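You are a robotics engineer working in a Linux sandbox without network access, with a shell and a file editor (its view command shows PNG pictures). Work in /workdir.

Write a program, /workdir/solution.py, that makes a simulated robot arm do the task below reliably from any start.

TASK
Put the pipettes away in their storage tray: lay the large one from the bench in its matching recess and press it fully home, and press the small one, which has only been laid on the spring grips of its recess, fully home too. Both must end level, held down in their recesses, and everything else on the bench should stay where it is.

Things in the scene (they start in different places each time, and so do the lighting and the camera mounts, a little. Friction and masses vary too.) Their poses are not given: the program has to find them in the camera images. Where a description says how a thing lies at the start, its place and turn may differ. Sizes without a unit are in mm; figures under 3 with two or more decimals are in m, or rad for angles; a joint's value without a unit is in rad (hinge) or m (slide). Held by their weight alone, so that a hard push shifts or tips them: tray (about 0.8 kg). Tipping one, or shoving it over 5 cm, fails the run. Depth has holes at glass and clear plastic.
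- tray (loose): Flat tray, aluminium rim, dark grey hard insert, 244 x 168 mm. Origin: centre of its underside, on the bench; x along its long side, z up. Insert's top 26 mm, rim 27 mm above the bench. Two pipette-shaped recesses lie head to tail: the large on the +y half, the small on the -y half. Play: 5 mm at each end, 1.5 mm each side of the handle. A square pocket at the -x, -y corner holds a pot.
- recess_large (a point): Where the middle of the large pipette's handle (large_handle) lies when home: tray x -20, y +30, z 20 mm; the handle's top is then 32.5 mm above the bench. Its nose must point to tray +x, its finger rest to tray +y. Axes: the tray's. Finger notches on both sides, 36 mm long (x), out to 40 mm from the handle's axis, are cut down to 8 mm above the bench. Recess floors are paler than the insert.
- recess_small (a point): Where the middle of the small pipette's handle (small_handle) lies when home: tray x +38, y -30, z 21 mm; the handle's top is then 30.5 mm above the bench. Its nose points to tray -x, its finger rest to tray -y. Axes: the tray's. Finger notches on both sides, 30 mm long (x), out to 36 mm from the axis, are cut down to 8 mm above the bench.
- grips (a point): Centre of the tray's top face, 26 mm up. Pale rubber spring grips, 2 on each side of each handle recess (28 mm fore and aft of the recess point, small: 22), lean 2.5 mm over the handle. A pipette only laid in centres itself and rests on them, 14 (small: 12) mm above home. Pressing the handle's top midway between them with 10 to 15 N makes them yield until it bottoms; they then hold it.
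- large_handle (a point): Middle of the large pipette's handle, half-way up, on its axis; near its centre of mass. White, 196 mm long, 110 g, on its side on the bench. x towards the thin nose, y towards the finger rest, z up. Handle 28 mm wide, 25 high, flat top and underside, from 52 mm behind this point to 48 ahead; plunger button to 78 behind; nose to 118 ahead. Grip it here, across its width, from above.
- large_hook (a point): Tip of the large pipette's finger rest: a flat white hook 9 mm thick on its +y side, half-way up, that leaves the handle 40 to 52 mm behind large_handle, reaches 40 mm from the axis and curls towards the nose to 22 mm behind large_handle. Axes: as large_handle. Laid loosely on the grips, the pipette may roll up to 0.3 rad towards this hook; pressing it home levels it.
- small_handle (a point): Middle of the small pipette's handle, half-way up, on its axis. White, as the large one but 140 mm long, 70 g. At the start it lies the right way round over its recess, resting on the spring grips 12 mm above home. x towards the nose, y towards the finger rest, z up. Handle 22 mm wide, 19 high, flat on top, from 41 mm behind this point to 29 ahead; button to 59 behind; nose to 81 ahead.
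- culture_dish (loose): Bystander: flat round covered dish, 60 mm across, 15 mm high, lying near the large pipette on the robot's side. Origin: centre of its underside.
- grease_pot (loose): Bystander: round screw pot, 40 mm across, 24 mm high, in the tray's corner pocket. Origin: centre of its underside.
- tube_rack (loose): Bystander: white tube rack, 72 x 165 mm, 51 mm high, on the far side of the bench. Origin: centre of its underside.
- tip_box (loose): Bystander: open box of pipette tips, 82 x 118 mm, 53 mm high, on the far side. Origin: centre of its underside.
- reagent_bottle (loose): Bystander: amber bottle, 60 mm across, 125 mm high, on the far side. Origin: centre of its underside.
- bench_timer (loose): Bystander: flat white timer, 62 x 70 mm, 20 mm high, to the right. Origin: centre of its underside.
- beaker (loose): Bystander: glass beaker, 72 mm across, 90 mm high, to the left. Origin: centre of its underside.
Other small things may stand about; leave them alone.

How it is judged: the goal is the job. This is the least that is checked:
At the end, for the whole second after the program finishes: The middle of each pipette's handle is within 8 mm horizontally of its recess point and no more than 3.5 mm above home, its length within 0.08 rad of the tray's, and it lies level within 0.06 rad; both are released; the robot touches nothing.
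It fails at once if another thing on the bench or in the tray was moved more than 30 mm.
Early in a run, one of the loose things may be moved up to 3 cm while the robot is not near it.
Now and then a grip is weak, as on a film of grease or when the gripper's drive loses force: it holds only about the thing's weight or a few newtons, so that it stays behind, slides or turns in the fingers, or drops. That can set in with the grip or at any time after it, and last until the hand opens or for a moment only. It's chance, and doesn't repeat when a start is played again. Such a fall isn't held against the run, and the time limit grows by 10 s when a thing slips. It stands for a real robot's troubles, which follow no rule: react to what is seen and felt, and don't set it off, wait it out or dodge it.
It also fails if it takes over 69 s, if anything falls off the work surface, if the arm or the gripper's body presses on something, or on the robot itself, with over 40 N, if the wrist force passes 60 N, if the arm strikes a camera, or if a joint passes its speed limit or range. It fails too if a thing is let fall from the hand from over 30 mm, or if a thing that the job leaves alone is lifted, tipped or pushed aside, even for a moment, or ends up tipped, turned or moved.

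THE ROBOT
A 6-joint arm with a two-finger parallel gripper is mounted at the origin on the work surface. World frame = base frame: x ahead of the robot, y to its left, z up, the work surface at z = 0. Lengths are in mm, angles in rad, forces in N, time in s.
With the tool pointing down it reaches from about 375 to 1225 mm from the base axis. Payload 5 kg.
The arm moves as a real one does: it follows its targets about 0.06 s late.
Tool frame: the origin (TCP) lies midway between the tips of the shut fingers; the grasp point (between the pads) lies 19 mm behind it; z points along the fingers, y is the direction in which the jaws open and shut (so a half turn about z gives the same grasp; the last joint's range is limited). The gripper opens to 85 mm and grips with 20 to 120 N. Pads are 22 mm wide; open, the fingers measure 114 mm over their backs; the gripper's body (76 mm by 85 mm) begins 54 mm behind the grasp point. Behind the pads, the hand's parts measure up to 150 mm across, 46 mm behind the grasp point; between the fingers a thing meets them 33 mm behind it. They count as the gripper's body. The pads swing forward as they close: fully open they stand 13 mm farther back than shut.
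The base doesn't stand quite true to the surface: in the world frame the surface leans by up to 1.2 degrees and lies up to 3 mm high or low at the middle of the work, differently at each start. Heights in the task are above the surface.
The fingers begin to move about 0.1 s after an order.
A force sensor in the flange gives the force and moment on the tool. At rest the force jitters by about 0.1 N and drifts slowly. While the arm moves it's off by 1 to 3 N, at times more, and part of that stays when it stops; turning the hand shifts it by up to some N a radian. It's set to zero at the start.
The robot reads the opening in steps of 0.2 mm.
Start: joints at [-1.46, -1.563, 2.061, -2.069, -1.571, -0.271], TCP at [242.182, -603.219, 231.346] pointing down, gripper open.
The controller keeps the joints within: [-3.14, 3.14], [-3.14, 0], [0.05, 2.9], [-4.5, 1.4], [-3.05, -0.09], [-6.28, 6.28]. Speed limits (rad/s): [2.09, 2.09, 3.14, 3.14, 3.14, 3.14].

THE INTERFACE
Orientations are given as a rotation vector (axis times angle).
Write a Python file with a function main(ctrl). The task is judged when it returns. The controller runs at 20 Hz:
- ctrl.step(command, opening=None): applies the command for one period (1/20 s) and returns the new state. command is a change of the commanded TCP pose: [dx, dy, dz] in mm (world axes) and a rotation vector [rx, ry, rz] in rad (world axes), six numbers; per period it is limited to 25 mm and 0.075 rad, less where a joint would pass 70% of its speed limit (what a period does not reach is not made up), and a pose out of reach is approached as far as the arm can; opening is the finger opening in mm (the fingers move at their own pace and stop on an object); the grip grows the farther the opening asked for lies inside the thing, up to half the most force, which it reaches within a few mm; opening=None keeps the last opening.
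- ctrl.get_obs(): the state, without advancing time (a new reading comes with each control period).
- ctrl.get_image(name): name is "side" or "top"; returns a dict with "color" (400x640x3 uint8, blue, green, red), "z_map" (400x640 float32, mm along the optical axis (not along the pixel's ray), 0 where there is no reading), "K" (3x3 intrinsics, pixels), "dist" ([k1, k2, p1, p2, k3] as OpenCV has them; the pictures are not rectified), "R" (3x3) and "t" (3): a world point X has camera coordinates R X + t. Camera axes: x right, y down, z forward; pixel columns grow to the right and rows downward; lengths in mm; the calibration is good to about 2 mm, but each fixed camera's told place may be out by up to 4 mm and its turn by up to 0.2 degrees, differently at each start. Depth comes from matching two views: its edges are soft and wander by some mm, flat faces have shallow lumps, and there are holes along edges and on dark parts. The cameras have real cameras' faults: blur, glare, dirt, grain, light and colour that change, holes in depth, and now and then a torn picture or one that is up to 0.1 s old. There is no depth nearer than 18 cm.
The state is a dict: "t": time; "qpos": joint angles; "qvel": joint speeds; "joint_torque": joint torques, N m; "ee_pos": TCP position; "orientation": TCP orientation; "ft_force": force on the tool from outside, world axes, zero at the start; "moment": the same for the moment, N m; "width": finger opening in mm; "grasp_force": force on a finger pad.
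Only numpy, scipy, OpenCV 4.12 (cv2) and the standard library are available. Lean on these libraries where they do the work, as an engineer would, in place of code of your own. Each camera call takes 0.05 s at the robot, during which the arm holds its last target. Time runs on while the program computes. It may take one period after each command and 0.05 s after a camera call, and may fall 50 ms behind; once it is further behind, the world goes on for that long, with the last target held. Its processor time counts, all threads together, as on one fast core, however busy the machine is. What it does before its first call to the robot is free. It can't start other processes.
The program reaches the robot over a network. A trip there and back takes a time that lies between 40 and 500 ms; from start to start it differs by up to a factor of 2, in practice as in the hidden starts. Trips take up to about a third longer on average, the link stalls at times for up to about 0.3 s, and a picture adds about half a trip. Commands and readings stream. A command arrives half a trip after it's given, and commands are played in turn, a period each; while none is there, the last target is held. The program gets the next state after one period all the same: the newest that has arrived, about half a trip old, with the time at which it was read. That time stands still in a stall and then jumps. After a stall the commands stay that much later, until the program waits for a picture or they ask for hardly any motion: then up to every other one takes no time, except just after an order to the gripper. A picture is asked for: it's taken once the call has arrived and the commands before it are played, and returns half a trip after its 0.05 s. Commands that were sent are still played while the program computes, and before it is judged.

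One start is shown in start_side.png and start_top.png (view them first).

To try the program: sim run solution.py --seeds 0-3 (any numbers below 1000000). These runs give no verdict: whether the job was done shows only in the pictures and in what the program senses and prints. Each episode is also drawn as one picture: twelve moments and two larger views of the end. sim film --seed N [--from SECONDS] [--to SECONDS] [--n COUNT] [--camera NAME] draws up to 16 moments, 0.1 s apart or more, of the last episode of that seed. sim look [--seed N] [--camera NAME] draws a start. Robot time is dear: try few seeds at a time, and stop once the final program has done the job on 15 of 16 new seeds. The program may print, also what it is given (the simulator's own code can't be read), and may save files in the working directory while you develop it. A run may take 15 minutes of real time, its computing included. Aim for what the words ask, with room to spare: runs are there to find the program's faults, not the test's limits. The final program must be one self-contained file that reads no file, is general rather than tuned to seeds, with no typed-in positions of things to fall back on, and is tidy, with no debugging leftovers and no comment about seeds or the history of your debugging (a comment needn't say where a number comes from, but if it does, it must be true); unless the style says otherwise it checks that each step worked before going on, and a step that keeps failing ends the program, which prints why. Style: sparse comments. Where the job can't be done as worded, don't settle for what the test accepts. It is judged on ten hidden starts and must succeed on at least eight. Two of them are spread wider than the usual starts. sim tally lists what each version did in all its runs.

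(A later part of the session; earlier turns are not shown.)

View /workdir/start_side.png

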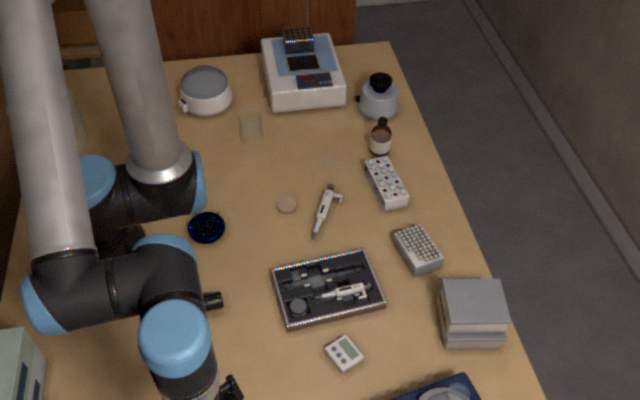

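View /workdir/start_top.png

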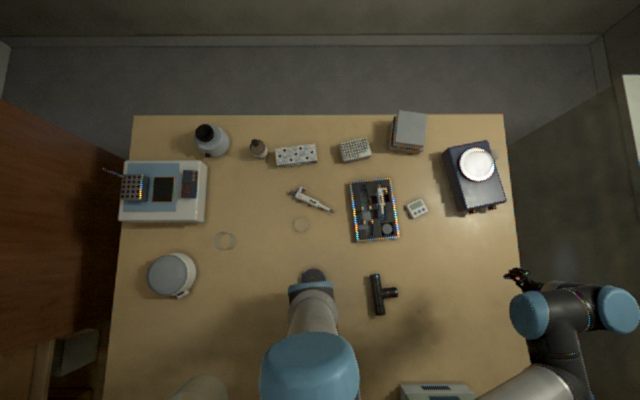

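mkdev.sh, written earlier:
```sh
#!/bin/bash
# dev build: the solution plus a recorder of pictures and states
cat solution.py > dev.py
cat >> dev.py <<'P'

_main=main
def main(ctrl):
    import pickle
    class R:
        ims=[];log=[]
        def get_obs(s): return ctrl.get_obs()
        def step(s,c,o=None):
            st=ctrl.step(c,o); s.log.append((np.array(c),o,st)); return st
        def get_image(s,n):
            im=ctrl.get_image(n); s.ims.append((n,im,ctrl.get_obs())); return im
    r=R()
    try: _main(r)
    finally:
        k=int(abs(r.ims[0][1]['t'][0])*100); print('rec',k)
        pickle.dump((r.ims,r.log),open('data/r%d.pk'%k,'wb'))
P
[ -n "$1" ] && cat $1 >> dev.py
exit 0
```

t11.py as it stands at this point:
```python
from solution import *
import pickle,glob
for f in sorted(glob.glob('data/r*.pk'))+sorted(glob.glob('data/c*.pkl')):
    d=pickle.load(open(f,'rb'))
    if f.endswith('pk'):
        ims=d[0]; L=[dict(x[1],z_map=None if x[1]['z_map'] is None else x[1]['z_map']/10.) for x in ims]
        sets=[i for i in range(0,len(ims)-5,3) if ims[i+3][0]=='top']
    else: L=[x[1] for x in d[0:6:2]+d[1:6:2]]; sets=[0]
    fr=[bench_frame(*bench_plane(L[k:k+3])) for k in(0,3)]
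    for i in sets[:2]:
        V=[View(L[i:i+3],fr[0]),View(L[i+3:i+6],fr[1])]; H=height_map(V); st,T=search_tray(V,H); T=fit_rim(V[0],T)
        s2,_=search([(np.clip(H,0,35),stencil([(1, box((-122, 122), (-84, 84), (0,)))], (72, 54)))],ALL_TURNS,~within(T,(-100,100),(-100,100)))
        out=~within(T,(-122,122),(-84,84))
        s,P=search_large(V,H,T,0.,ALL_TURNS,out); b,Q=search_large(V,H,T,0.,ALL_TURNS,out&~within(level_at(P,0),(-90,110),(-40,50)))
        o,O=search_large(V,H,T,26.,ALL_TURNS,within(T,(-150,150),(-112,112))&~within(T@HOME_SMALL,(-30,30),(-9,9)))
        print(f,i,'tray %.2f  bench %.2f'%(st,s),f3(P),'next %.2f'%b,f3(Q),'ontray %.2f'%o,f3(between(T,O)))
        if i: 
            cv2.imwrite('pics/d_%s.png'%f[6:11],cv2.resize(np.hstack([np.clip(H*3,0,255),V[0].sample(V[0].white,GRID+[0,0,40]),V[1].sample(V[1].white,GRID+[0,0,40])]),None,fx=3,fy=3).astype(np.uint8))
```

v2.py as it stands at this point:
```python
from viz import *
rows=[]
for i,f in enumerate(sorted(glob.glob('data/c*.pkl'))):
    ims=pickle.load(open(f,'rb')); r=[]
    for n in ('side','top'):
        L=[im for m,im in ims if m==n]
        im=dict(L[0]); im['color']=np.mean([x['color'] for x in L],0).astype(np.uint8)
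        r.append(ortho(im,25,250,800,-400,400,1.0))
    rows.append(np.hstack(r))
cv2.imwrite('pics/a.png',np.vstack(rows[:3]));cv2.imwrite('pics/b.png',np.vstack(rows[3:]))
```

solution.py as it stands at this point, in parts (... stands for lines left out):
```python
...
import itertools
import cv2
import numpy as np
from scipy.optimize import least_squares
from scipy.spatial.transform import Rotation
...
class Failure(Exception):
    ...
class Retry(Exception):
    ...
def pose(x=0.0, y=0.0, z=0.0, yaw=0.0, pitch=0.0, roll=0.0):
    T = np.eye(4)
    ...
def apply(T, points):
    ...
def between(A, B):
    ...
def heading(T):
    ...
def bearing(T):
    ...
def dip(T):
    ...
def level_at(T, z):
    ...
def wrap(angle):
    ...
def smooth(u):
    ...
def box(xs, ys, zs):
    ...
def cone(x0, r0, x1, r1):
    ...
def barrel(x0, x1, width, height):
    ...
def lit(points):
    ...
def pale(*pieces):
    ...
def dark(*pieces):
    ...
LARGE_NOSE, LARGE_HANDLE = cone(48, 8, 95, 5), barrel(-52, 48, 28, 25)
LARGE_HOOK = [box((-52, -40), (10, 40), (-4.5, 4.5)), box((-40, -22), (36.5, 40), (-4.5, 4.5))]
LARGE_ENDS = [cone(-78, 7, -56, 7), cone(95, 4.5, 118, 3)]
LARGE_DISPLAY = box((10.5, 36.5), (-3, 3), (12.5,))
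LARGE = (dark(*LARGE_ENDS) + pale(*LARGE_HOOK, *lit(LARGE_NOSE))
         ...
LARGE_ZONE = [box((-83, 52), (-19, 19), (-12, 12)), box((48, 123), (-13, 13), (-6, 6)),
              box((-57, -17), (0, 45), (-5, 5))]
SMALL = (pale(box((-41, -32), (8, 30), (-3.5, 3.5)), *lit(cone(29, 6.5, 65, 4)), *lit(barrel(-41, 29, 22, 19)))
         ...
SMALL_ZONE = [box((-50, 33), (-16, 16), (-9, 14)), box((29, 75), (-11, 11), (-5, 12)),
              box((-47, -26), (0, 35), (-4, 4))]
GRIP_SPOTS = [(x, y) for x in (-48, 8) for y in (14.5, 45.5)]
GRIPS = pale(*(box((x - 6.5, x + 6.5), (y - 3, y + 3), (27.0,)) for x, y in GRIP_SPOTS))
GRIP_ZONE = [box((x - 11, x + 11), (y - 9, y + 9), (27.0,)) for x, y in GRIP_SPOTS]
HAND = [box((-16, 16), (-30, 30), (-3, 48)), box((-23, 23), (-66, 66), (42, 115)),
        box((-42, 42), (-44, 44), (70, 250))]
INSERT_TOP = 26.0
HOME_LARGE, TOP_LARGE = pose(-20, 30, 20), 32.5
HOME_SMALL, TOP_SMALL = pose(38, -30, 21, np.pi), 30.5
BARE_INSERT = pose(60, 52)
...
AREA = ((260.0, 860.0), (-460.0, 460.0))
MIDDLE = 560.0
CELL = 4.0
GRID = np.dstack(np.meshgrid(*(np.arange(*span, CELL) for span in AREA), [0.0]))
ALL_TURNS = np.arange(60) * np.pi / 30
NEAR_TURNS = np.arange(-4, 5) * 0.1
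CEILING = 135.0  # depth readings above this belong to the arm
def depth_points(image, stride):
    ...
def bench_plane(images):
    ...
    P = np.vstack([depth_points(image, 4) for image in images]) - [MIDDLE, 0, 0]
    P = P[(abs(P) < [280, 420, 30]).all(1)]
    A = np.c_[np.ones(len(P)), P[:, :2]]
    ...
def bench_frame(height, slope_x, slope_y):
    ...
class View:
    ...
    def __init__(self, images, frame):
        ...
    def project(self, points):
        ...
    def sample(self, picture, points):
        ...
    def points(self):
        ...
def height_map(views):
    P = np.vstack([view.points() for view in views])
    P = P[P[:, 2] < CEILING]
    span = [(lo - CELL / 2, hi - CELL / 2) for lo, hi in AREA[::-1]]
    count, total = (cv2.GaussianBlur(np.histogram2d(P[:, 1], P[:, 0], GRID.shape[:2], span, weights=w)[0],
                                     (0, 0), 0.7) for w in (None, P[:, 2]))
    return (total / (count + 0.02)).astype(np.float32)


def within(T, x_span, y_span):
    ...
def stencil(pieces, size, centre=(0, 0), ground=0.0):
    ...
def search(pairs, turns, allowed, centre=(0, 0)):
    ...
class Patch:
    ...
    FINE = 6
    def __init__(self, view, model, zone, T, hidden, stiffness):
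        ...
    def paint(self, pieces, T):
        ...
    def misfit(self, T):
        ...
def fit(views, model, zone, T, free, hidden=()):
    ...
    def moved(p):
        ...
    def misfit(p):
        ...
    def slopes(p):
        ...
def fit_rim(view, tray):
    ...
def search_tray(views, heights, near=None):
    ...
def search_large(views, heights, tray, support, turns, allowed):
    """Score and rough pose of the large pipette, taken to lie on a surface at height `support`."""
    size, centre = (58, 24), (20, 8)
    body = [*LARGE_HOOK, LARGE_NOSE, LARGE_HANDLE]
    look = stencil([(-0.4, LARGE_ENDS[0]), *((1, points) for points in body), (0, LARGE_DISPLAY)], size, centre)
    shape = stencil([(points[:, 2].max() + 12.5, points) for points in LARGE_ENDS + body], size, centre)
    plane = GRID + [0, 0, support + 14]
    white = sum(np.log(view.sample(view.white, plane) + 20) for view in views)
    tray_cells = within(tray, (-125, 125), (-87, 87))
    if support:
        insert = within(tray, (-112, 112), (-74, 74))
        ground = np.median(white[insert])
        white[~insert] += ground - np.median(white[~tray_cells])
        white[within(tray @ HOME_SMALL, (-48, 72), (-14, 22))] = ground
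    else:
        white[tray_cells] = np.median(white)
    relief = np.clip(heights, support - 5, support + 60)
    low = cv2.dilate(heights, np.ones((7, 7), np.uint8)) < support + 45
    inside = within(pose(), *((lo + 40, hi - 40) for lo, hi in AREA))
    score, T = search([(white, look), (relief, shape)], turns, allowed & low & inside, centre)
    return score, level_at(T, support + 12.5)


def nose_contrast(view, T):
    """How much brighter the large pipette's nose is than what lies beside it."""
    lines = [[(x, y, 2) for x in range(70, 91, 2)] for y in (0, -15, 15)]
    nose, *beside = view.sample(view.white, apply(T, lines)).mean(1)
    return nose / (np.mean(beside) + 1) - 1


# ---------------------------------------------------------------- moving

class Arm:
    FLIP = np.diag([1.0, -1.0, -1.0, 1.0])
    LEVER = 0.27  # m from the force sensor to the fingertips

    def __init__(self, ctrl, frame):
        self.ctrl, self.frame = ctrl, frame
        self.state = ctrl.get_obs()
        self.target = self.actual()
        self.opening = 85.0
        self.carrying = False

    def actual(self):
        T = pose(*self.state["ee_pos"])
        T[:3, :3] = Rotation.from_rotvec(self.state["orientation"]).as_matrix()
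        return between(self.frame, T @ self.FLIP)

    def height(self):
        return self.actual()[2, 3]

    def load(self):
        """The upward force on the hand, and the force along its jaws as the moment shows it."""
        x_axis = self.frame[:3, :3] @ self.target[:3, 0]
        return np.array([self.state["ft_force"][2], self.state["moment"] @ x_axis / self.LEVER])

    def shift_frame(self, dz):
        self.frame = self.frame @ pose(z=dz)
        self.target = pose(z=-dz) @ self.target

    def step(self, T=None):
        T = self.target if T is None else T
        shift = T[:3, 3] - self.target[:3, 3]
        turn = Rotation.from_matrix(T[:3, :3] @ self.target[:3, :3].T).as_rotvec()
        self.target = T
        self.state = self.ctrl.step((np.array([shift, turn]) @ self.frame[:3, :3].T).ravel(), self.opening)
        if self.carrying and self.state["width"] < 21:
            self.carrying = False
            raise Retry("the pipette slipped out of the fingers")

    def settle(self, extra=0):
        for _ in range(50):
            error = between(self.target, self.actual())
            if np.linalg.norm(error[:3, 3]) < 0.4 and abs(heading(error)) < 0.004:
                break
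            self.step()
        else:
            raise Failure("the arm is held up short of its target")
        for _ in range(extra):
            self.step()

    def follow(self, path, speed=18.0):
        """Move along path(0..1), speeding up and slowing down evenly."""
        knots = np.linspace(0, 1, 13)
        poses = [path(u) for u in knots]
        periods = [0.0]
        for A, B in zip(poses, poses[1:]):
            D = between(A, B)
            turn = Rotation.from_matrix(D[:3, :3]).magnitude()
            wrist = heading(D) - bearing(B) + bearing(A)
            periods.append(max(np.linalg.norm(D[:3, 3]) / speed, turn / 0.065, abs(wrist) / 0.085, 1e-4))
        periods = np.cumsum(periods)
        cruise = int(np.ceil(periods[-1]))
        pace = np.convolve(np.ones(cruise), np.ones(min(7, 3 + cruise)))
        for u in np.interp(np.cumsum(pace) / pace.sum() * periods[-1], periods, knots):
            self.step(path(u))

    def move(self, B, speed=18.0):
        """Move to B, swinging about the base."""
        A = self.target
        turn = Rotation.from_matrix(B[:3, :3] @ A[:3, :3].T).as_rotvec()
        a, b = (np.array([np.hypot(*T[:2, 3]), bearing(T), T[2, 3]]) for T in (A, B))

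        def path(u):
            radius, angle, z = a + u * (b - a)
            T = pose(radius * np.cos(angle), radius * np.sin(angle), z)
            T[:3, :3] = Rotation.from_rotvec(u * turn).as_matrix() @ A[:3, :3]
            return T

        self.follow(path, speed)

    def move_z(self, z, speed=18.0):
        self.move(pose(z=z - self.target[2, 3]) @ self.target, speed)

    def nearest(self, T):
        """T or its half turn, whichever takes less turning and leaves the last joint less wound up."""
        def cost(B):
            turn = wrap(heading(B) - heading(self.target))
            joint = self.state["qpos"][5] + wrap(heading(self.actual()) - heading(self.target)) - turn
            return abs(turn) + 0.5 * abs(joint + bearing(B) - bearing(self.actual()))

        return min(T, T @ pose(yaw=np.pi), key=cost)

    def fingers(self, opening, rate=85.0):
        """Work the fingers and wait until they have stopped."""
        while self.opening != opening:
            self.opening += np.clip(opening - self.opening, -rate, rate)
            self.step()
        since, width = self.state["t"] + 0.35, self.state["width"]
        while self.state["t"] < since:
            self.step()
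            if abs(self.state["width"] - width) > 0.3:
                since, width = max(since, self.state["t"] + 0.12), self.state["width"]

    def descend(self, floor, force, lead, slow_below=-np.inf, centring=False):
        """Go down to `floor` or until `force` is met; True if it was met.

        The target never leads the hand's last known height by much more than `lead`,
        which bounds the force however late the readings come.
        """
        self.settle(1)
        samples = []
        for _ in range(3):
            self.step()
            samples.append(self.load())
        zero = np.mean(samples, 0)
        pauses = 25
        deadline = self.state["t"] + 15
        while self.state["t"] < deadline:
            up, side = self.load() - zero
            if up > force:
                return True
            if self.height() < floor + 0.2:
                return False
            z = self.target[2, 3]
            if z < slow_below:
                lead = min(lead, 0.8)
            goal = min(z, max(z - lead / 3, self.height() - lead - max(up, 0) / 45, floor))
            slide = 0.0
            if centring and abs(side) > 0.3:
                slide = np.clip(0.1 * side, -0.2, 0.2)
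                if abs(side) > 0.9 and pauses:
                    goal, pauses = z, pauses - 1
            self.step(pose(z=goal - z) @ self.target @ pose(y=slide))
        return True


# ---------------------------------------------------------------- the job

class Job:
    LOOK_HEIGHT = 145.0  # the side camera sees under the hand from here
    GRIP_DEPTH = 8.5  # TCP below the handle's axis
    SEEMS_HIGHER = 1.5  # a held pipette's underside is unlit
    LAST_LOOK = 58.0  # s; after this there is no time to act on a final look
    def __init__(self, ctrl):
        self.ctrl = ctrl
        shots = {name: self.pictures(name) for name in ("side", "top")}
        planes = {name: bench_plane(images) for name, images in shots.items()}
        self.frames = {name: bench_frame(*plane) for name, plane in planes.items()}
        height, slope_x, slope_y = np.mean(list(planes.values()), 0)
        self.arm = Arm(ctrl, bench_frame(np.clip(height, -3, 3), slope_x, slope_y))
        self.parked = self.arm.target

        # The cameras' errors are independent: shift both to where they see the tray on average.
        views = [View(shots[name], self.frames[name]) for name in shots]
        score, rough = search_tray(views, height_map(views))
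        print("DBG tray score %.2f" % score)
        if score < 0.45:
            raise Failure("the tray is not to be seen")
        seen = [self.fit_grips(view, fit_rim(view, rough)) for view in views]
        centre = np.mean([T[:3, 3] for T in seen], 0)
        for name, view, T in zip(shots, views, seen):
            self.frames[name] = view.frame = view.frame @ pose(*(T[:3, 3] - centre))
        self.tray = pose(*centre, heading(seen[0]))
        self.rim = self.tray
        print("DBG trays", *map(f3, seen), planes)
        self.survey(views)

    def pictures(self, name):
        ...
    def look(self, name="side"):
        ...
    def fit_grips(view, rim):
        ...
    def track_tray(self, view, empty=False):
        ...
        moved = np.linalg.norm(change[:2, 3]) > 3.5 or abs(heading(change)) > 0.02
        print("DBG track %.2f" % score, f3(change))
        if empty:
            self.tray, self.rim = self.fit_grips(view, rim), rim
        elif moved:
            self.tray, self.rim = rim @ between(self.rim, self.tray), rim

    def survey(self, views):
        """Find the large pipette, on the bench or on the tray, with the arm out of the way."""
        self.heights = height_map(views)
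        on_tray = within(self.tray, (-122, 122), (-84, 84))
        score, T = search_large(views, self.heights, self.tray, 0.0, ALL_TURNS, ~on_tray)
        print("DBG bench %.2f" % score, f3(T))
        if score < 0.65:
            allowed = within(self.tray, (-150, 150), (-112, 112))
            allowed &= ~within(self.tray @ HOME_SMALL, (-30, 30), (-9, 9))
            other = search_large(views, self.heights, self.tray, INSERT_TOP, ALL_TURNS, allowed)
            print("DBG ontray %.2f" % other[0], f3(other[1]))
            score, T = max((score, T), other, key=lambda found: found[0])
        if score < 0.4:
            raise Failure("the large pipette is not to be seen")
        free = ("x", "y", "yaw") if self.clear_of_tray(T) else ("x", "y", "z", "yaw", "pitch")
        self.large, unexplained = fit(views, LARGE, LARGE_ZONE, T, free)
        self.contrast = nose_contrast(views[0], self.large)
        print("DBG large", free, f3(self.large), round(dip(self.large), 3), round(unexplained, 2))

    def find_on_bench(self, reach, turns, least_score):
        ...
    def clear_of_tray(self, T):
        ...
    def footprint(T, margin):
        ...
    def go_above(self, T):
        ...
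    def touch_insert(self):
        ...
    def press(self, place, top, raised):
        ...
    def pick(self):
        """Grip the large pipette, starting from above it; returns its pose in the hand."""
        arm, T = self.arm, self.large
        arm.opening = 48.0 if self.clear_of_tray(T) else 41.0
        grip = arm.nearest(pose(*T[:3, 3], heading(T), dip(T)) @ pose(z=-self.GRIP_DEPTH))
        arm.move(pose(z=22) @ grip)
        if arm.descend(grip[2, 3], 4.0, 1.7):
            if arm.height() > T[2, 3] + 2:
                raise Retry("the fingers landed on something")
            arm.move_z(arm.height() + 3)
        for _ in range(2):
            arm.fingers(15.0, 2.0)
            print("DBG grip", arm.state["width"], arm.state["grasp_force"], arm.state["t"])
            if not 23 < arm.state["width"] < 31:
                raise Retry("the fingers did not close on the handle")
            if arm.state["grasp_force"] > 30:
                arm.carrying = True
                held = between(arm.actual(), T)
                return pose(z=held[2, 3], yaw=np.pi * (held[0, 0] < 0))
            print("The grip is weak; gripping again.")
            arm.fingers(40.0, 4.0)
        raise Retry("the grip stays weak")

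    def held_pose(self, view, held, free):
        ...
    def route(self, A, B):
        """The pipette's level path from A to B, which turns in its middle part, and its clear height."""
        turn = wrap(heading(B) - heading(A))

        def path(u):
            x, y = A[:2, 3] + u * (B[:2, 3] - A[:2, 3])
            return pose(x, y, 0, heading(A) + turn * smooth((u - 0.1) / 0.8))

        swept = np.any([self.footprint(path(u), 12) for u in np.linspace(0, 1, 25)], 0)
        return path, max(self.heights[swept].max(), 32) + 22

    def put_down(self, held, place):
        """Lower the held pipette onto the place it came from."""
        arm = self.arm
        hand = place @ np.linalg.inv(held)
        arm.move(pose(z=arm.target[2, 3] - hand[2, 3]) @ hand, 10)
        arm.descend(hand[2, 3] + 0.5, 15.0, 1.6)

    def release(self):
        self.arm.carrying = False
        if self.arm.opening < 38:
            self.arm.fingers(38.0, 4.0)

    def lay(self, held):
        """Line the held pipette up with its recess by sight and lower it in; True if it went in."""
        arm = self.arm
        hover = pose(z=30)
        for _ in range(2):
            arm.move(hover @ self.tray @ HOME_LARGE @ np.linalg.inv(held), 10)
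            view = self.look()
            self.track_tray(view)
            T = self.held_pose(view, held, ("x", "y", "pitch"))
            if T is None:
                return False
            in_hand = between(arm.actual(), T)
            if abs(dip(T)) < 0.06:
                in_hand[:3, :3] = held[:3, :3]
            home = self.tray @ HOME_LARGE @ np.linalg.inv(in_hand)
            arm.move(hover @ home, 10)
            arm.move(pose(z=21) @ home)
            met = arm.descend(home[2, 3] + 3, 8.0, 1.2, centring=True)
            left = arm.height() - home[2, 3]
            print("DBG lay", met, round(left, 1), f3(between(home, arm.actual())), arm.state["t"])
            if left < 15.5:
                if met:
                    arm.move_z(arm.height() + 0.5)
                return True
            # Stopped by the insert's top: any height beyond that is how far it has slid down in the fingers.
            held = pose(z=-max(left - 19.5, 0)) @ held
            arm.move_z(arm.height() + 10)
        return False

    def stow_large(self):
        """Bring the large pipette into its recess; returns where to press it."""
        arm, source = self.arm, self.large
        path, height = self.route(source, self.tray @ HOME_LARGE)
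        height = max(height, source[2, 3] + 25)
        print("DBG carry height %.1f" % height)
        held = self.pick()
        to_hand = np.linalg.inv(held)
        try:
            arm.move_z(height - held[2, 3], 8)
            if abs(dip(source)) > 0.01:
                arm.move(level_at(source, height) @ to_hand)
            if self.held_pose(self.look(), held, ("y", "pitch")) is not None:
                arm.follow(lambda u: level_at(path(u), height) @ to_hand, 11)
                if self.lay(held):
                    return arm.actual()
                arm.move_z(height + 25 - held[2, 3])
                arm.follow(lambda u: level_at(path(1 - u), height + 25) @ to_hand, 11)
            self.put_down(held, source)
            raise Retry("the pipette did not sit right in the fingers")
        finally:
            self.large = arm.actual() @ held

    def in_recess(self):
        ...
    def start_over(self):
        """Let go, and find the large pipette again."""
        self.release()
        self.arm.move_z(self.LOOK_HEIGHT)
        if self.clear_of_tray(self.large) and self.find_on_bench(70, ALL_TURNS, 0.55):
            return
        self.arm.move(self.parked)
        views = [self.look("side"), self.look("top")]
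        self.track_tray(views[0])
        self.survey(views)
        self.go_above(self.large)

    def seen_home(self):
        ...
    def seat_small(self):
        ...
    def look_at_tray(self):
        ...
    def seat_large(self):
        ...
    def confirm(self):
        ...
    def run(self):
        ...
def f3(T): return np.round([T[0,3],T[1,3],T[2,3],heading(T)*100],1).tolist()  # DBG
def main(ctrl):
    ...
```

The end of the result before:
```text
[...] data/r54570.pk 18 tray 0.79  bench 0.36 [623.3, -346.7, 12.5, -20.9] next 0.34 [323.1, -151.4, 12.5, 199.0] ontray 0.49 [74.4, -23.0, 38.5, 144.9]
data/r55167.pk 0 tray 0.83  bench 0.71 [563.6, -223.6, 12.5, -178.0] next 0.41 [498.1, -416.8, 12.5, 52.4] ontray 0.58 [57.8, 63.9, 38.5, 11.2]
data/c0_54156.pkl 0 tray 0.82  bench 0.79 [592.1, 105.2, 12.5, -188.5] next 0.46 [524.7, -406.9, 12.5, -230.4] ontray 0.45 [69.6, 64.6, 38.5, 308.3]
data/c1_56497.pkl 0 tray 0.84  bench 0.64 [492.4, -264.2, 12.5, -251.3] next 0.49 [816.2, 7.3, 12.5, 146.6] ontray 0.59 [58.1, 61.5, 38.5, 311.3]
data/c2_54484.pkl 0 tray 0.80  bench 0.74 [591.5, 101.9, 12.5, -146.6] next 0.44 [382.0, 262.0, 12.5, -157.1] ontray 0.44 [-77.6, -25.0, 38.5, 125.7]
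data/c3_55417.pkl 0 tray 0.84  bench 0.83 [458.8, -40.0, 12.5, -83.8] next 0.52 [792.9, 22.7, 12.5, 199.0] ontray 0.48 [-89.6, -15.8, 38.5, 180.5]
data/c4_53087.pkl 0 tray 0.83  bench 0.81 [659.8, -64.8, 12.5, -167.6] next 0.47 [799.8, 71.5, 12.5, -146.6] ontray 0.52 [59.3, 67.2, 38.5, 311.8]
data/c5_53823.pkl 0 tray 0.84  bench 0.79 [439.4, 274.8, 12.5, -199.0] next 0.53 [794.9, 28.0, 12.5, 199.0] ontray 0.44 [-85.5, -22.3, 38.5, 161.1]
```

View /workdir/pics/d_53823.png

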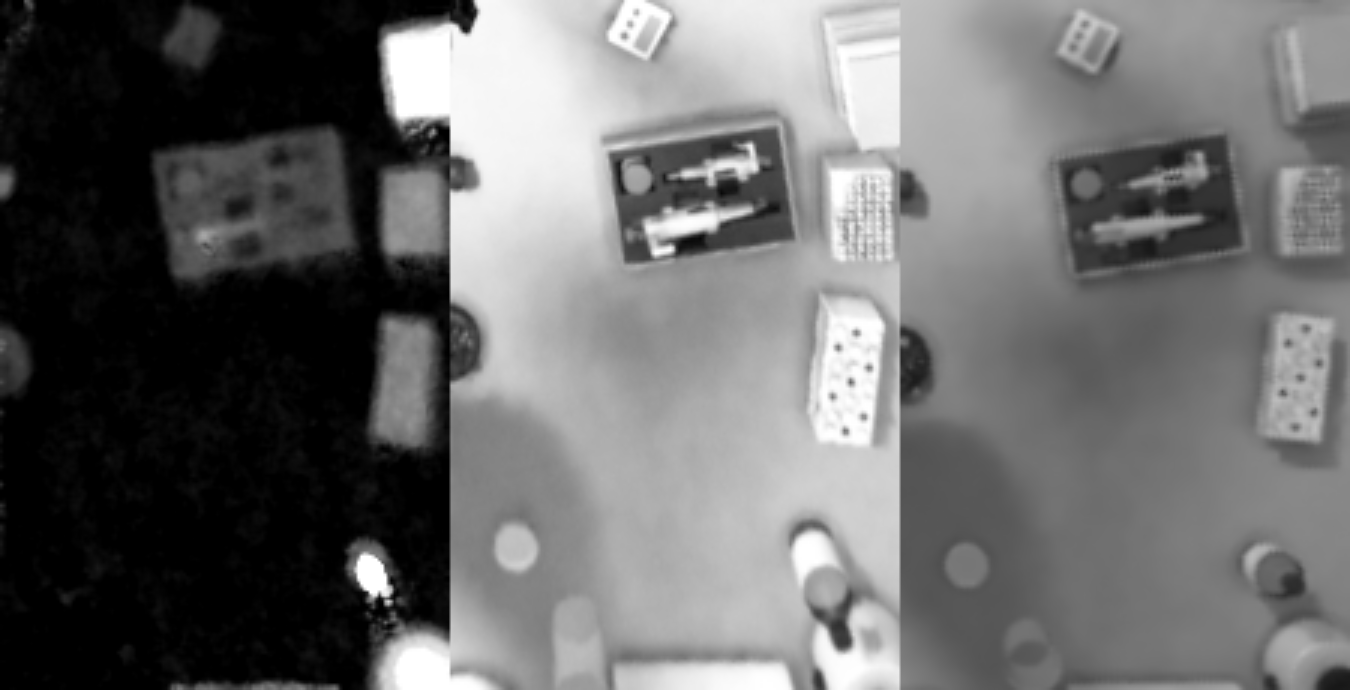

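```bash
cd /workdir; python3 - <<'E'
s=open('solution.py').read()
def rep(a,b):
    global s
    assert s.count(a)==1,a
    s=s.replace(a,b)
rep("return (total / (count + 0.02)).astype(np.float32)","return cv2.medianBlur((total / (count + 0.02)).astype(np.float32), 3)")
rep("low = cv2.dilate(heights, np.ones((7, 7), np.uint8)) < support + 45","low = cv2.blur(heights, (7, 7)) < support + 30")
rep('''    def survey(self, views):
        """Find the large pipette, on the bench or on the tray, with the arm out of the way."""''','''    def survey(self, views, also_on_tray):
        """Find the large pipette with both cameras, the arm being out of the way."""''')
rep("        if score < 0.65:\n","        if also_on_tray:\n")
rep("            allowed &= ~within(self.tray @ HOME_SMALL, (-30, 30), (-9, 9))\n","")
rep('''planes)
        self.survey(views)''','''planes)
        self.survey(views, also_on_tray=False)''')
rep('''        self.survey(views)
''','''        self.survey(views, also_on_tray=True)
''')
open('solution.py','w').write(s)
E
sed -i 's/&~within(T@HOME_SMALL,(-30,30),(-9,9))//' t11.py
cat >> t11.py <<'E'
            print('   max on tray',H[within(T,(-120,120),(-80,80))].max(), f3(between(T,fit(V,LARGE,LARGE_ZONE,O,("x", "y", "z", "yaw", "pitch"))[0])))
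E
OMP_NUM_THREADS=1 python3 t11.py
```

```text
data/r52678.pk 0 tray 0.82  bench 0.83 [544.1, 182.1, 12.5, -83.8] next 0.47 [507.2, -406.7, 12.5, -10.5] ontray 0.50 [64.2, 61.6, 38.5, -1.8]
data/r53087.pk 0 tray 0.84  bench 0.81 [659.8, -64.8, 12.5, -167.6] next 0.44 [743.9, 191.8, 12.5, -199.0] ontray 0.54 [59.2, 67.2, 38.5, 311.8]
data/r53087.pk 15 tray 0.73  bench 0.47 [749.2, 193.8, 12.5, -199.0] next 0.45 [798.1, -2.4, 12.5, -62.8] ontray 0.85 [-2.8, -3.5, 38.5, -2.0]
   max on tray 51.021732 [-2.5, -1.9, 38.0, 2.7]
data/r53823.pk 0 tray 0.84  bench 0.78 [439.4, 274.8, 12.5, -199.0] next 0.39 [737.1, 328.8, 12.5, 188.5] ontray 0.44 [-85.5, -22.2, 38.5, 161.1]
data/r53823.pk 15 tray 0.82  bench 0.40 [323.8, 290.7, 12.5, -230.4] next 0.39 [734.5, 323.8, 12.5, 188.5] ontray 0.52 [36.0, -28.4, 38.5, 308.2]
   max on tray 52.729084 [29.5, -30.1, 23.3, 312.5]
data/r54156.pk 0 tray 0.82  bench 0.79 [595.9, 104.0, 12.5, -188.5] next 0.47 [524.7, -406.9, 12.5, -230.4] ontray 0.49 [-81.5, -24.6, 38.5, 140.8]
data/r54156.pk 15 tray 0.81  bench 0.74 [590.0, 1.1, 12.5, -146.6] next 0.46 [524.7, -406.9, 12.5, -230.4] ontray 0.49 [-81.0, -20.7, 38.5, 140.9]
   max on tray 32.84242 [-66.0, -19.6, 39.5, 166.6]
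data/r54570.pk 0 tray 0.85  bench 0.71 [518.0, -82.0, 12.5, -157.1] next 0.45 [621.9, 171.2, 12.5, 125.7] ontray 0.53 [66.1, 63.1, 38.5, -22.6]
data/r54570.pk 18 tray 0.79  bench 0.36 [623.3, -346.7, 12.5, -20.9] next 0.35 [793.5, 233.3, 12.5, -188.5] ontray 0.53 [25.3, -29.1, 38.5, 302.0]
   max on tray 37.04453 [21.7, -31.4, 28.3, 313.7]
data/r55167.pk 0 tray 0.83  bench 0.71 [563.6, -223.6, 12.5, -178.0] next 0.42 [758.8, -20.6, 12.5, -41.9] ontray 0.58 [57.8, 63.9, 38.5, 11.2]
data/c0_54156.pkl 0 tray 0.82  bench 0.79 [592.1, 105.2, 12.5, -188.5] next 0.46 [524.7, -406.9, 12.5, -230.4] ontray 0.45 [69.6, 64.6, 38.5, 308.3]
data/c1_56497.pkl 0 tray 0.84  bench 0.64 [492.4, -264.2, 12.5, -251.3] next 0.48 [577.3, -389.9, 12.5, -10.5] ontray 0.60 [58.1, 61.5, 38.5, 311.3]
data/c2_54484.pkl 0 tray 0.80  bench 0.74 [591.5, 101.9, 12.5, -146.6] next 0.46 [382.0, 262.0, 12.5, -157.1] ontray 0.45 [59.8, -23.8, 38.5, -303.6]
data/c3_55417.pkl 0 tray 0.85  bench 0.83 [458.8, -40.0, 12.5, -83.8] next 0.44 [751.0, 267.5, 12.5, -167.6] ontray 0.51 [55.3, -27.7, 38.5, -301.2]
data/c4_53087.pkl 0 tray 0.83  bench 0.81 [659.8, -64.8, 12.5, -167.6] next 0.45 [743.9, 191.8, 12.5, -199.0] ontray 0.53 [59.3, 67.2, 38.5, 311.8]
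data/c5_53823.pkl 0 tray 0.85  bench 0.79 [439.4, 274.8, 12.5, -199.0] next 0.39 [770.0, 118.0, 12.5, 314.2] ontray 0.44 [-85.5, -22.3, 38.5, 161.1]
```

```bash
cd /workdir; sed -i 's/st,T=search_tray(V,H);/st,T=search_tray(V,H,T if i else None);/' t11.py; OMP_NUM_THREADS=1 python3 t11.py | grep -A1 -E "pk 1"
sed -i 's/^MODES=.*/MODES={54156:110.,53823:35.,54570:45.,55417:20.}/' inj.py; ./mkdev.sh inj.py; for s in 0 3 5-6; do sim run dev.py --seeds $s | grep -v -e "tray score" -e "DBG trays" -e grips -e track; done
```

```text
data/r53087.pk 15 tray 0.73  bench 0.47 [749.2, 193.8, 12.5, -199.0] next 0.45 [798.1, -2.4, 12.5, -62.8] ontray 0.85 [-2.8, -3.5, 38.5, -2.0]
   max on tray 51.021732 [-2.5, -1.9, 38.0, 2.7]
--
data/r53823.pk 15 tray 0.82  bench 0.40 [323.8, 290.7, 12.5, -230.4] next 0.39 [734.5, 323.8, 12.5, 188.5] ontray 0.74 [-36.0, 28.4, 38.5, -6.0]
   max on tray 52.729084 [-29.5, 30.1, 23.3, -1.6]
--
data/r54156.pk 15 tray 0.83  bench 0.74 [590.0, 1.1, 12.5, -146.6] next 0.46 [524.7, -406.9, 12.5, -230.4] ontray 0.50 [-80.4, -24.7, 38.5, 140.9]
   max on tray 32.84242 [-64.7, -18.7, 36.5, 166.1]
--
data/r54570.pk 18 tray 0.78  bench 0.36 [623.3, -346.7, 12.5, -20.9] next 0.35 [793.5, 233.3, 12.5, -188.5] ontray 0.74 [-25.3, 29.2, 38.5, -12.2]
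   max on tray 37.04453 [-21.7, 31.4, 28.3, -0.6]
seed 0: ran (43.58 s, 2.53 s of it while the program computed)
  peaks (forces smoothed over 0.04 s; joint_speed as a share of its limit): {'wrist_N': 25.69, 'joint_speed': 0.55}
  printed:
    DBG bench 0.82 [458.8, -40.0, 12.5, -83.8]
    DBG large ('x', 'y', 'yaw') [461.1, -41.7, 12.5, -85.6] -0.0 0.14
    MODE 20.0
    DBG touch -0.7
    DBG press -0.05 True 13.35
    DBG relook 0.80
    DBG found [-0.5, 0.3, 0.0, 0.1] 0.14 0.71290684
    DBG carry height 61.7
    DBG grip 25.92 58.64837972447276 21.4833
    DBG held [0.0, 1.6, 0.0, -0.0] 0.023 0.06 nose 0.63 1.0
    Starting over: the pipette slipped out of the fingers.
    DBG bench 0.41 [751.0, 267.5, 12.5, -167.6]
    DBG ontray 0.73 [472.2, 260.2, 38.5, -41.9]
    DBG large ('x', 'y', 'z', 'yaw', 'pitch') [474.8, 263.5, 26.9, -35.4] 0.02 0.09
    DBG press -0.28 True 40.2083
    DBG home [1.1, 0.6, 0.0, 0.5] 0.07
    DBG home [-2.1, 0.0, 0.0, -2.9] 0.1
    Both pipettes are home.
    rec 55417
seed 0 drawn, picture: /workdir/pics/film_25_0.png
1 run
seed 3: ran (54.89 s, 3.02 s of it while the program computed)
  peaks (forces smoothed over 0.04 s; joint_speed as a share of its limit): {'wrist_N': 25.37, 'joint_speed': 0.54}
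  printed:
    DBG bench 0.79 [592.1, 105.2, 12.5, -188.5]
    DBG large ('x', 'y', 'yaw') [592.7, 101.9, 12.5, -191.7] -0.0 0.12
    MODE 110.0
    DBG touch 0.6
    DBG press -0.41 True 13.2167
    DBG relook 0.79
    DBG found [-0.7, 0.2, 0.0, -0.1] 0.14 0.88851666
    DBG carry height 54.0
    DBG grip 25.92 59.0161890629679 21.625
    DBG held [0.0, 3.0, 0.0, 0.0] -0.021 0.08 nose 1.09 1.0
    Starting over: the pipette slipped out of the fingers.
    DBG bench 0.61 [590.0, -94.0, 12.5, 0.0]
    DBG ontray 0.46 [528.3, -244.0, 38.5, 146.6]
    DBG large ('x', 'y', 'yaw') [588.5, -91.0, 12.5, -8.8] -0.0 0.14
    DBG carry height 54.0
    DBG grip 25.92 58.83871039375663 38.0667
    DBG held [0.0, -0.6, -0.0, -0.0] 0.020 0.09 nose 1.12 1.0
    DBG held [-0.1, -2.4, -0.0, 0.0] -0.012 0.07 nose 10.61 1.0
    DBG lay False 3.0 [-0.0, 0.3, 3.0, 0.0] 45.5
    DBG press -0.17 True 51.5
    DBG home [0.6, 0.1, 0.0, 0.1] 0.09
    DBG home [0.2, 0.1, 0.0, -2.1] 0.15
    Both pipettes are home.
    rec 54156
seed 3 drawn, picture: /workdir/pics/film_26_3.png
1 run
seed 5: ran (62.79 s, 5.63 s of it while the program computed)
  peaks (forces smoothed over 0.04 s; joint_speed as a share of its limit): {'wrist_N': 24.72, 'joint_speed': 0.55}
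  printed:
    DBG bench 0.79 [439.4, 274.8, 12.5, -199.0]
    DBG large ('x', 'y', 'yaw') [439.7, 270.5, 12.5, -199.7] -0.0 0.14
    MODE 35.0
    DBG touch 0.8
    DBG press -0.12 True 11.4917
    DBG relook 0.74
    DBG found [2.0, -0.1, 0.0, -2.0] 0.16 0.5622233
    DBG carry height 54.0
    DBG grip 25.92 58.7547361291945 19.95
    DBG held [0.0, -0.8, -0.0, -0.0] -0.019 0.07 nose 0.46 1.0
    Starting over: the pipette slipped out of the fingers.
    DBG bench 0.43 [778.0, 118.0, 12.5, 314.2]
    DBG ontray 0.74 [565.2, -158.5, 38.5, -20.9]
    DBG large ('x', 'y', 'z', 'yaw', 'pitch') [572.2, -156.8, 20.0, -17.0] -0.001 0.11
    DBG press 7.48 True 34.85
    Starting over: the large pipette did not go home.
    DBG bench 0.39 [738.3, 325.0, 12.5, 188.5]
    DBG ontray 0.72 [561.2, -157.7, 38.5, -20.9]
    DBG large ('x', 'y', 'z', 'yaw', 'pitch') [568.2, -156.7, 19.5, -16.0] 0.055 0.14
    DBG carry height 78.0
    Starting over: the fingers landed on something.
    DBG bench 0.39 [774.0, 118.0, 12.5, 314.2]
    DBG ontray 0.73 [561.2, -157.7, 38.5, -20.9]
    DBG large ('x', 'y', 'z', 'yaw', 'pitch') [567.9, -156.8, 19.5, -16.2] 0.054 0.15
    DBG carry height 75.4
    Starting over: the fingers landed on something.
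    DBG bench 0.41 [774.0, 118.0, 12.5, 314.2]
    DBG ontray 0.73 [561.2, -158.1, 38.5, -31.4]
    DBG large ('x', 'y', 'z', 'yaw', 'pitch') [568.2, -157.1, 21.3, -16.1] 0.078 0.16
    Stopped: the large pipette could not be put away in four tries.
    rec 53823
seed 6: stopped at 23.37 s: the force at the wrist passed 60 N (23.37 s, 1.07 s of it while the program computed)
  peaks (forces smoothed over 0.04 s; joint_speed as a share of its limit): {'wrist_N': 63.97, 'joint_speed': 0.42}
  printed:
    DBG bench 0.70 [518.0, -82.0, 12.5, -157.1]
    DBG large ('x', 'y', 'yaw') [515.4, -83.7, 12.5, -157.6] -0.0 0.17
    MODE 45.0
    DBG touch -0.3
    DBG press -0.27 True 11.9833
    DBG relook 0.61
    DBG found [0.1, -0.5, 0.0, 0.4] 0.23 1.2462645
    DBG carry height 60.9
    DBG grip 25.92 58.61817453056574 19.6417
    DBG held [0.0, -2.0, 0.0, -0.0] -0.061 0.08 nose 0.56 1.0
    rec 54570
seed 5 drawn, picture: /workdir/pics/film_28_5.png
seed 6 drawn, picture: /workdir/pics/film_28_6.png
2 run
```

```bash
cd /workdir; cat > t12.py <<'E'
from solution import *
import pickle,glob
np.set_printoptions(suppress=True,linewidth=200,precision=1)
out=[]
for f in ('53823','55417','53087'):
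    ims,log=pickle.load(open('data/r%s.pk'%f,'rb')); L=[dict(x[1],z_map=None if x[1]['z_map'] is None else x[1]['z_map']/10.) for x in ims]
    sets=[i for i in range(0,len(ims)-5,3) if ims[i+3][0]=='top']
    fr=[bench_frame(*bench_plane(L[k:k+3])) for k in(0,3)]
    V=[View(L[:3],fr[0]),View(L[3:6],fr[1])]; T=search_tray(V,height_map(V))[1]; S=[Job.fit_grips(v,fit_rim(v,T)) for v in V]
    c=np.mean([s[:3,3] for s in S],0); fr=[a@pose(*(s[:3,3]-c)) for a,s in zip(fr,S)]; T=pose(*c,heading(S[0]))
    for i in sets[1:3]:
        V=[View(L[i:i+3],fr[0]),View(L[i+3:i+6],fr[1])]; H=height_map(V)
        o,O=search_large(V,H,T,26.,ALL_TURNS,within(T,(-150,150),(-112,112)))
        for free in(("x", "y", "z", "yaw", "pitch"),("x", "y", "z", "yaw", "pitch","roll")):
            P,e=fit(V,LARGE,LARGE_ZONE,O,free); print(f,i,f3(between(T,P)),round(dip(P),3),round(P[2,1],2),round(e,3))
        for v in V:
            Q=v.points(); q=apply(np.linalg.inv(level_at(P,0)),Q); t=apply(np.linalg.inv(T),Q)
            print('    top',[round(np.median(q[(abs(q[:,1])<7)&(abs(q[:,0]-x)<15),2]),1) for x in(-30,0,30)],'insert',np.median(t[(abs(t[:,0])<110)&(abs(t[:,1])<74),2]).round(1))
        r=[]
        for v in V:
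            X,Y=np.meshgrid(np.arange(-130,130,1/2.5),np.arange(100,-90,-1/2.5)); r.append(v.sample(v.grey,apply(T,np.dstack([X,Y,X*0+26]))))
        out.append(np.hstack(r))
cv2.imwrite('pics/a.png',np.vstack(out[:3]).astype(np.uint8))
E
OMP_NUM_THREADS=1 python3 t12.py; sim film --seed 6 --from 22.3 --to 23.4 --n 6 --camera side
```

View /workdir/pics/a.png

```text
DBG grips [-0.5, 1.3, 0.0, -0.0] 0.2
DBG grips [0.4, -0.7, 0.0, 0.0] 0.26
53823 15 [-28.2, 31.2, 20.2, -2.2] 0.003 -0.0 0.103
53823 15 [-28.5, 31.3, 21.7, -2.5] 0.022 -0.1 0.088
    top [np.float64(45.9), np.float64(36.2), np.float64(34.9)] insert 25.7
    top [np.float64(59.5), np.float64(43.6), np.float64(34.3)] insert 24.0
53823 21 [-32.2, 31.0, 19.5, -1.6] 0.057 0.0 0.144
53823 21 [-32.1, 31.3, 21.6, -2.3] 0.078 -0.13 0.102
    top [np.float64(46.0), np.float64(36.6), np.float64(32.5)] insert 25.2
    top [np.float64(55.3), np.float64(38.4), np.float64(35.0)] insert 24.6
DBG grips [0.1, -0.6, 0.0, -0.0] 0.12
DBG grips [0.5, -0.1, 0.0, 0.0] 0.18
55417 15 [-20.4, 32.3, 27.3, -1.5] 0.021 -0.0 0.085
55417 15 [-20.7, 32.4, 27.3, -1.7] 0.021 -0.06 0.074
    top [np.float64(40.2), np.float64(39.9), np.float64(36.1)] insert 25.6
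    top [np.float64(38.9), np.float64(39.8), np.float64(37.0)] insert 24.5
DBG grips [0.2, -1.3, 0.0, -0.0] 0.1
DBG grips [-0.7, 0.4, 0.0, -0.0] 0.12
53087 15 [-2.8, -3.1, 40.0, 1.9] 0.009 0.0 0.077
53087 15 [-2.8, -3.6, 41.5, 2.2] 0.022 -0.07 0.069
    top [np.float64(45.8), np.float64(43.9), np.float64(48.0)] insert 24.7
    top [np.float64(46.4), np.float64(48.9), np.float64(53.6)] insert 23.2
picture: /workdir/pics/part_1_6.png
```

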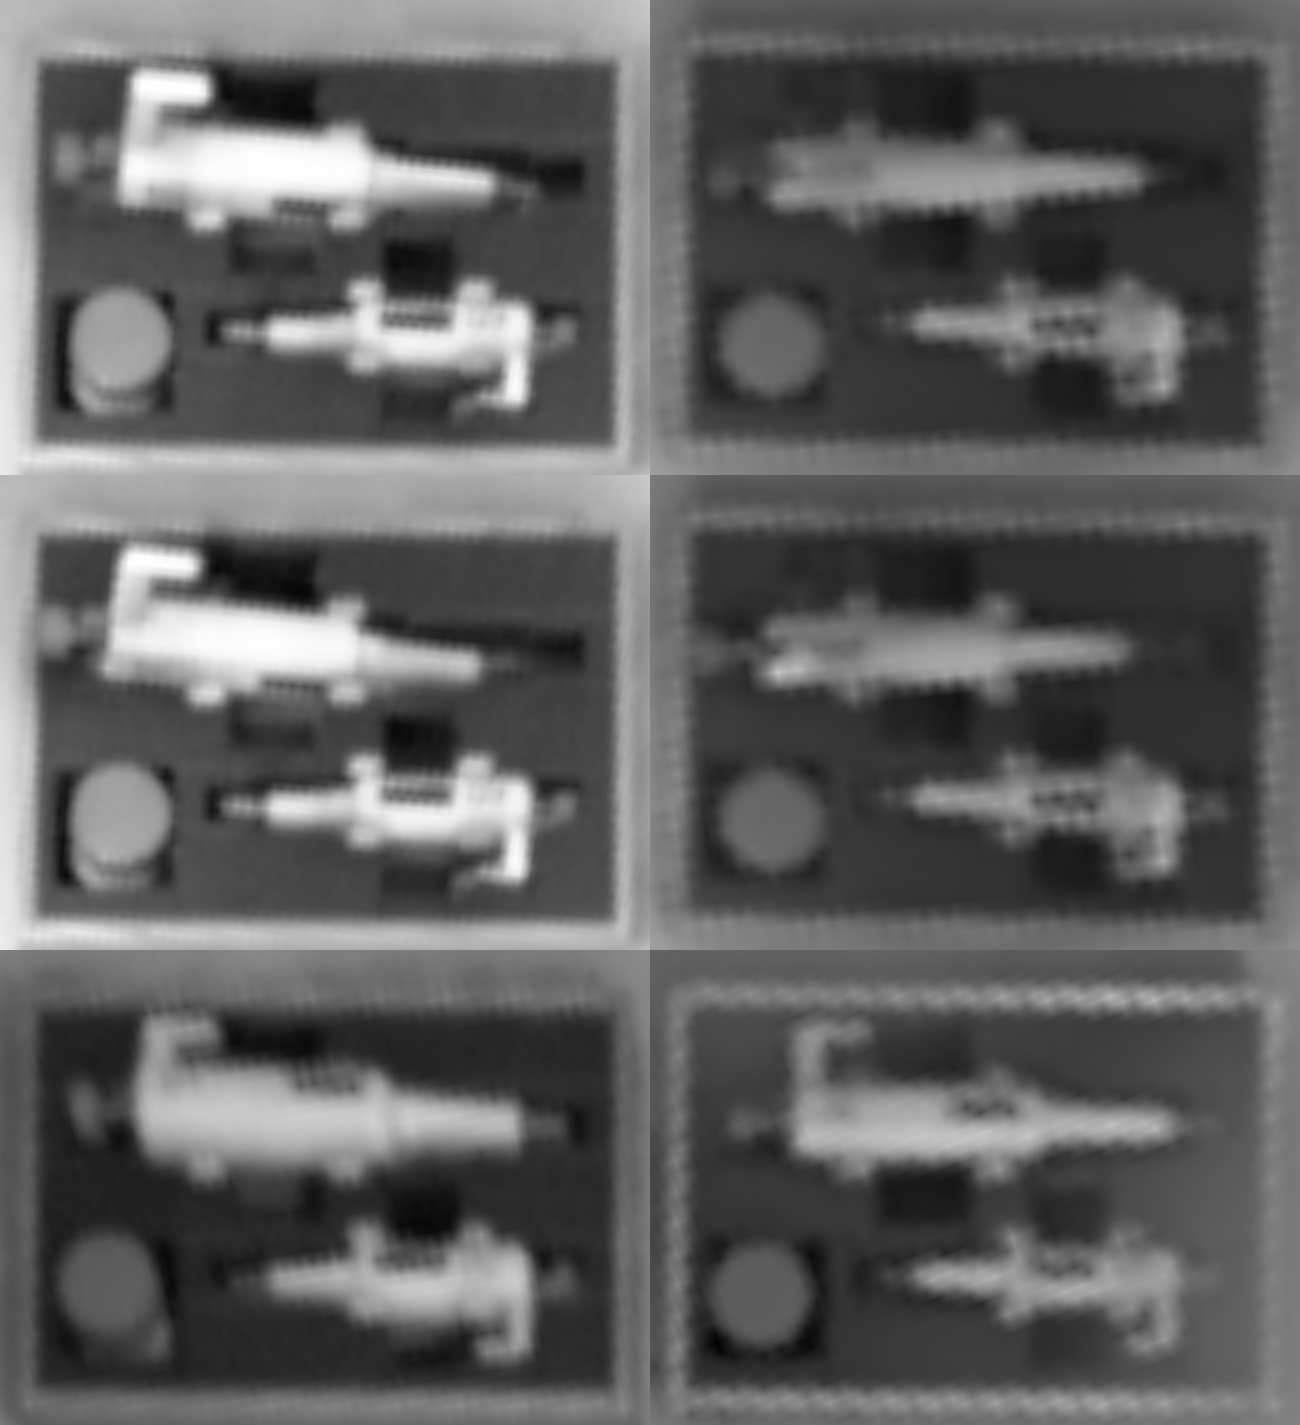

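```bash
cd /workdir; python3 - <<'E'
s=open('solution.py').read()
def rep(a,b):
    global s
    assert s.count(a)==1,a
    s=s.replace(a,b)
def span(a,b,new):
    global s
    i=s.index(a); j=s.index(b,i); s=s[:i]+new+s[j:]
span("    def lay(self, held):","    def stow_large",'''    def lay(self, held):
        """Line the held pipette up with its recess by sight and lower it in; True if it went in."""
        arm = self.arm
        for _ in range(2):
            hover = self.CARRY_HEIGHT - held[2, 3]
            if arm.target[2, 3] > hover + 3 and arm.descend(hover, 6.0, 1.7):
                return False
            view = self.look()
            self.track_tray(view)
            T = self.held_pose(view, held, ("x", "y", "pitch"))
            if T is None:
                return False
            in_hand = between(arm.actual(), T)
            if abs(dip(T)) < 0.06:
                in_hand[:3, :3] = held[:3, :3]
            home = self.tray @ HOME_LARGE @ np.linalg.inv(in_hand)
            arm.move(pose(z=arm.target[2, 3] - home[2, 3]) @ home, 6)
            met = arm.descend(home[2, 3] + 3, 8.0, 1.5, centring=True)
            left = arm.height() - home[2, 3]
            print("DBG lay", met, round(left, 1), f3(between(home, arm.actual())), arm.state["t"])
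            if left < 15.5:
                if met:
                    arm.move_z(arm.height() + 0.5)
                return True
            # Stopped on top of the grips: any height beyond theirs is how far it has slid down in the fingers.
            held = pose(z=-max(left - 20.5, 0)) @ held
            arm.move_z(self.CARRY_HEIGHT - held[2, 3])
        return False

''')
rep("return path, max(self.heights[swept].max(), 32) + 22","return path, max(self.heights[swept].max() + 21, self.CARRY_HEIGHT)")
rep("    GRIP_DEPTH =","    CARRY_HEIGHT = 54.0  # of the handle's axis; clears the tray and what is in it\n    GRIP_DEPTH =")
rep('''        arm.move(pose(z=arm.target[2, 3] - hand[2, 3]) @ hand, 10)
        arm.descend''','''        arm.settle(4)
        arm.move(pose(z=30) @ hand, 4)
        arm.descend''')
rep("arm.fingers(15.0, 2.0)","arm.fingers(20.0, 2.0)")
rep('self.state["width"] < 21','self.state["width"] < 22.5')
open('solution.py','w').write(s)
E
sed -i 's/^MODES=.*/MODES={53823:55.,54570:45.,52678:"block"}/' inj.py; ./mkdev.sh inj.py; sim run dev.py --seeds 5-7 | grep -v -e "tray score" -e "DBG trays" -e grips -e track
```

```text
seed 5: ran (62.49 s, 5.96 s of it while the program computed)
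  peaks (forces smoothed over 0.04 s; joint_speed as a share of its limit): {'wrist_N': 22.66, 'joint_speed': 0.54}
  printed:
    DBG bench 0.79 [439.4, 274.8, 12.5, -199.0]
    DBG large ('x', 'y', 'yaw') [439.7, 270.5, 12.5, -199.7] -0.0 0.14
    MODE 55.0
    DBG touch 0.8
    DBG press -0.08 True 11.675
    DBG relook 0.76
    DBG found [1.9, -0.2, 0.0, -1.7] 0.16 0.56642103
    DBG carry height 54.0
    DBG grip 25.92 58.75981751829386 20.0583
    DBG held [0.0, -1.6, 0.0, 0.0] -0.011 0.07 nose 0.46 1.0
    Starting over: the pipette slipped out of the fingers.
    DBG bench 0.42 [778.0, 118.0, 12.5, 314.2]
    DBG ontray 0.80 [569.1, -159.4, 38.5, -20.9]
    DBG large ('x', 'y', 'z', 'yaw', 'pitch') [571.3, -157.0, 28.0, -17.4] 0.029 0.11
    DBG press 7.58 True 34.7667
    Starting over: the large pipette did not go home.
    DBG bench 0.40 [324.1, 285.0, 12.5, -230.4]
    DBG ontray 0.73 [560.4, -161.6, 38.5, -20.9]
    DBG large ('x', 'y', 'z', 'yaw', 'pitch') [567.4, -157.4, 18.8, -16.8] 0.041 0.12
    DBG carry height 77.6
    Starting over: the fingers landed on something.
    DBG bench 0.44 [492.8, 347.6, 12.5, -178.0]
    DBG ontray 0.71 [560.4, -161.6, 38.5, -20.9]
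    DBG large ('x', 'y', 'z', 'yaw', 'pitch') [567.3, -157.3, 18.8, -16.8] 0.041 0.12
    DBG carry height 77.7
    Starting over: the fingers landed on something.
    DBG bench 0.39 [784.3, 122.0, 12.5, 293.2]
    DBG ontray 0.74 [560.4, -161.6, 38.5, -20.9]
    DBG large ('x', 'y', 'z', 'yaw', 'pitch') [567.6, -157.3, 18.5, -17.0] 0.037 0.13
    Stopped: the large pipette could not be put away in four tries.
    rec 53823
seed 6: ran (58.27 s, 3.93 s of it while the program computed)
  peaks (forces smoothed over 0.04 s; joint_speed as a share of its limit): {'wrist_N': 39.01, 'joint_speed': 0.42}
  printed:
    DBG bench 0.70 [518.0, -82.0, 12.5, -157.1]
    DBG large ('x', 'y', 'yaw') [515.4, -83.7, 12.5, -157.6] -0.0 0.17
    MODE 45.0
    DBG touch -0.3
    DBG press -0.20 True 12.95
    DBG relook 0.61
    DBG found [-0.0, -0.4, 0.0, 0.2] 0.22 1.270477
    DBG carry height 59.9
    DBG grip 25.92 58.67160117253661 21.4417
    DBG held [0.0, -1.5, 0.0, -0.0] -0.057 0.09 nose 0.59 1.0
    Starting over: the pipette slipped out of the fingers.
    DBG bench 0.42 [623.2, -329.7, 12.5, -31.4]
    DBG ontray 0.86 [405.1, 191.2, 38.5, -10.5]
    DBG large ('x', 'y', 'z', 'yaw', 'pitch') [403.7, 189.0, 44.6, -6.8] 0.045 0.06
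    DBG carry height 72.7
    DBG grip 25.560000000000002 58.428823585600185 38.5083
    DBG held [-0.0, -10.7, -0.0, -0.0] -0.044 0.07 nose 2.94 1.0
    DBG held [0.8, -9.8, 0.0, -0.0] -0.022 0.07 nose 3.15 1.0
    DBG lay True 6.3 [0.4, -5.3, 6.3, -0.0] 49.125
    DBG press -0.09 True 54.7333
    DBG home [1.6, 0.4, 0.0, 1.2] 0.06
    DBG home [1.0, -0.7, 0.0, -1.1] 0.14
    Both pipettes are home.
    rec 54570
seed 7: ran (70.05 s, 3.7 s of it while the program computed)
  peaks (forces smoothed over 0.04 s; joint_speed as a share of its limit): {'wrist_N': 27.61, 'joint_speed': 0.44}
  printed:
    DBG bench 0.83 [544.1, 182.1, 12.5, -83.8]
    DBG large ('x', 'y', 'yaw') [545.7, 182.3, 12.5, -81.3] -0.0 0.12
    MODE block
    DBG touch -0.4
    DBG press -0.19 True 13.1167
    DBG relook 0.82
    DBG found [0.1, 1.8, 0.0, -1.2] 0.11 0.6884899
    DBG carry height 54.0
    DBG grip 25.92 58.84676104411483 20.9083
    DBG held [-0.0, -1.3, 0.0, 0.0] 0.022 0.04 nose 0.65 1.0
    DBG held [-0.5, -0.9, -0.0, -0.0] 0.004 0.06 nose 3.40 1.0
    DBG lay True 21.1 [0.0, -0.0, 21.1, -0.0] 27.225
    DBG held [-0.6, -0.9, -0.0, -0.0] -0.005 0.05 nose 2.42 1.0
    DBG lay True 20.4 [0.2, -0.1, 20.4, -0.0] 30.6
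    Starting over: the pipette did not sit right in the fingers.
    DBG relook 0.77
    DBG found [0.3, -0.1, -0.4, -0.4] 0.11 0.75034285
    DBG carry height 54.0
    DBG grip 25.92 58.812180161476135 45.3833
    DBG held [0.0, -1.5, 0.0, -0.0] 0.019 0.04 nose 0.64 1.0
    Starting over: the pipette slipped out of the fingers.
    DBG relook 0.80
    DBG found [-5.4, -6.2, -41.5, 6.5] 0.1 0.6871908
    DBG carry height 54.0
    DBG grip 25.92 58.84862311184406 54.1833
    DBG held [-0.0, -1.5, 0.0, 0.0] 0.021 0.04 nose 0.65 1.0
    DBG held [-0.2, -1.0, -0.0, 0.0] 0.003 0.06 nose 3.48 1.0
    DBG lay False 3.0 [-0.0, 0.8, 3.0, -0.0] 62.7583
    DBG press -0.05 True 68.3583
    Both bottomed at the right height; no time is left for a last look.
    Both pipettes are home.
    rec 52678
seed 5 drawn, picture: /workdir/pics/film_31_5.png
seed 6 drawn, picture: /workdir/pics/film_31_6.png
seed 7 drawn, picture: /workdir/pics/film_31_7.png
3 run
```

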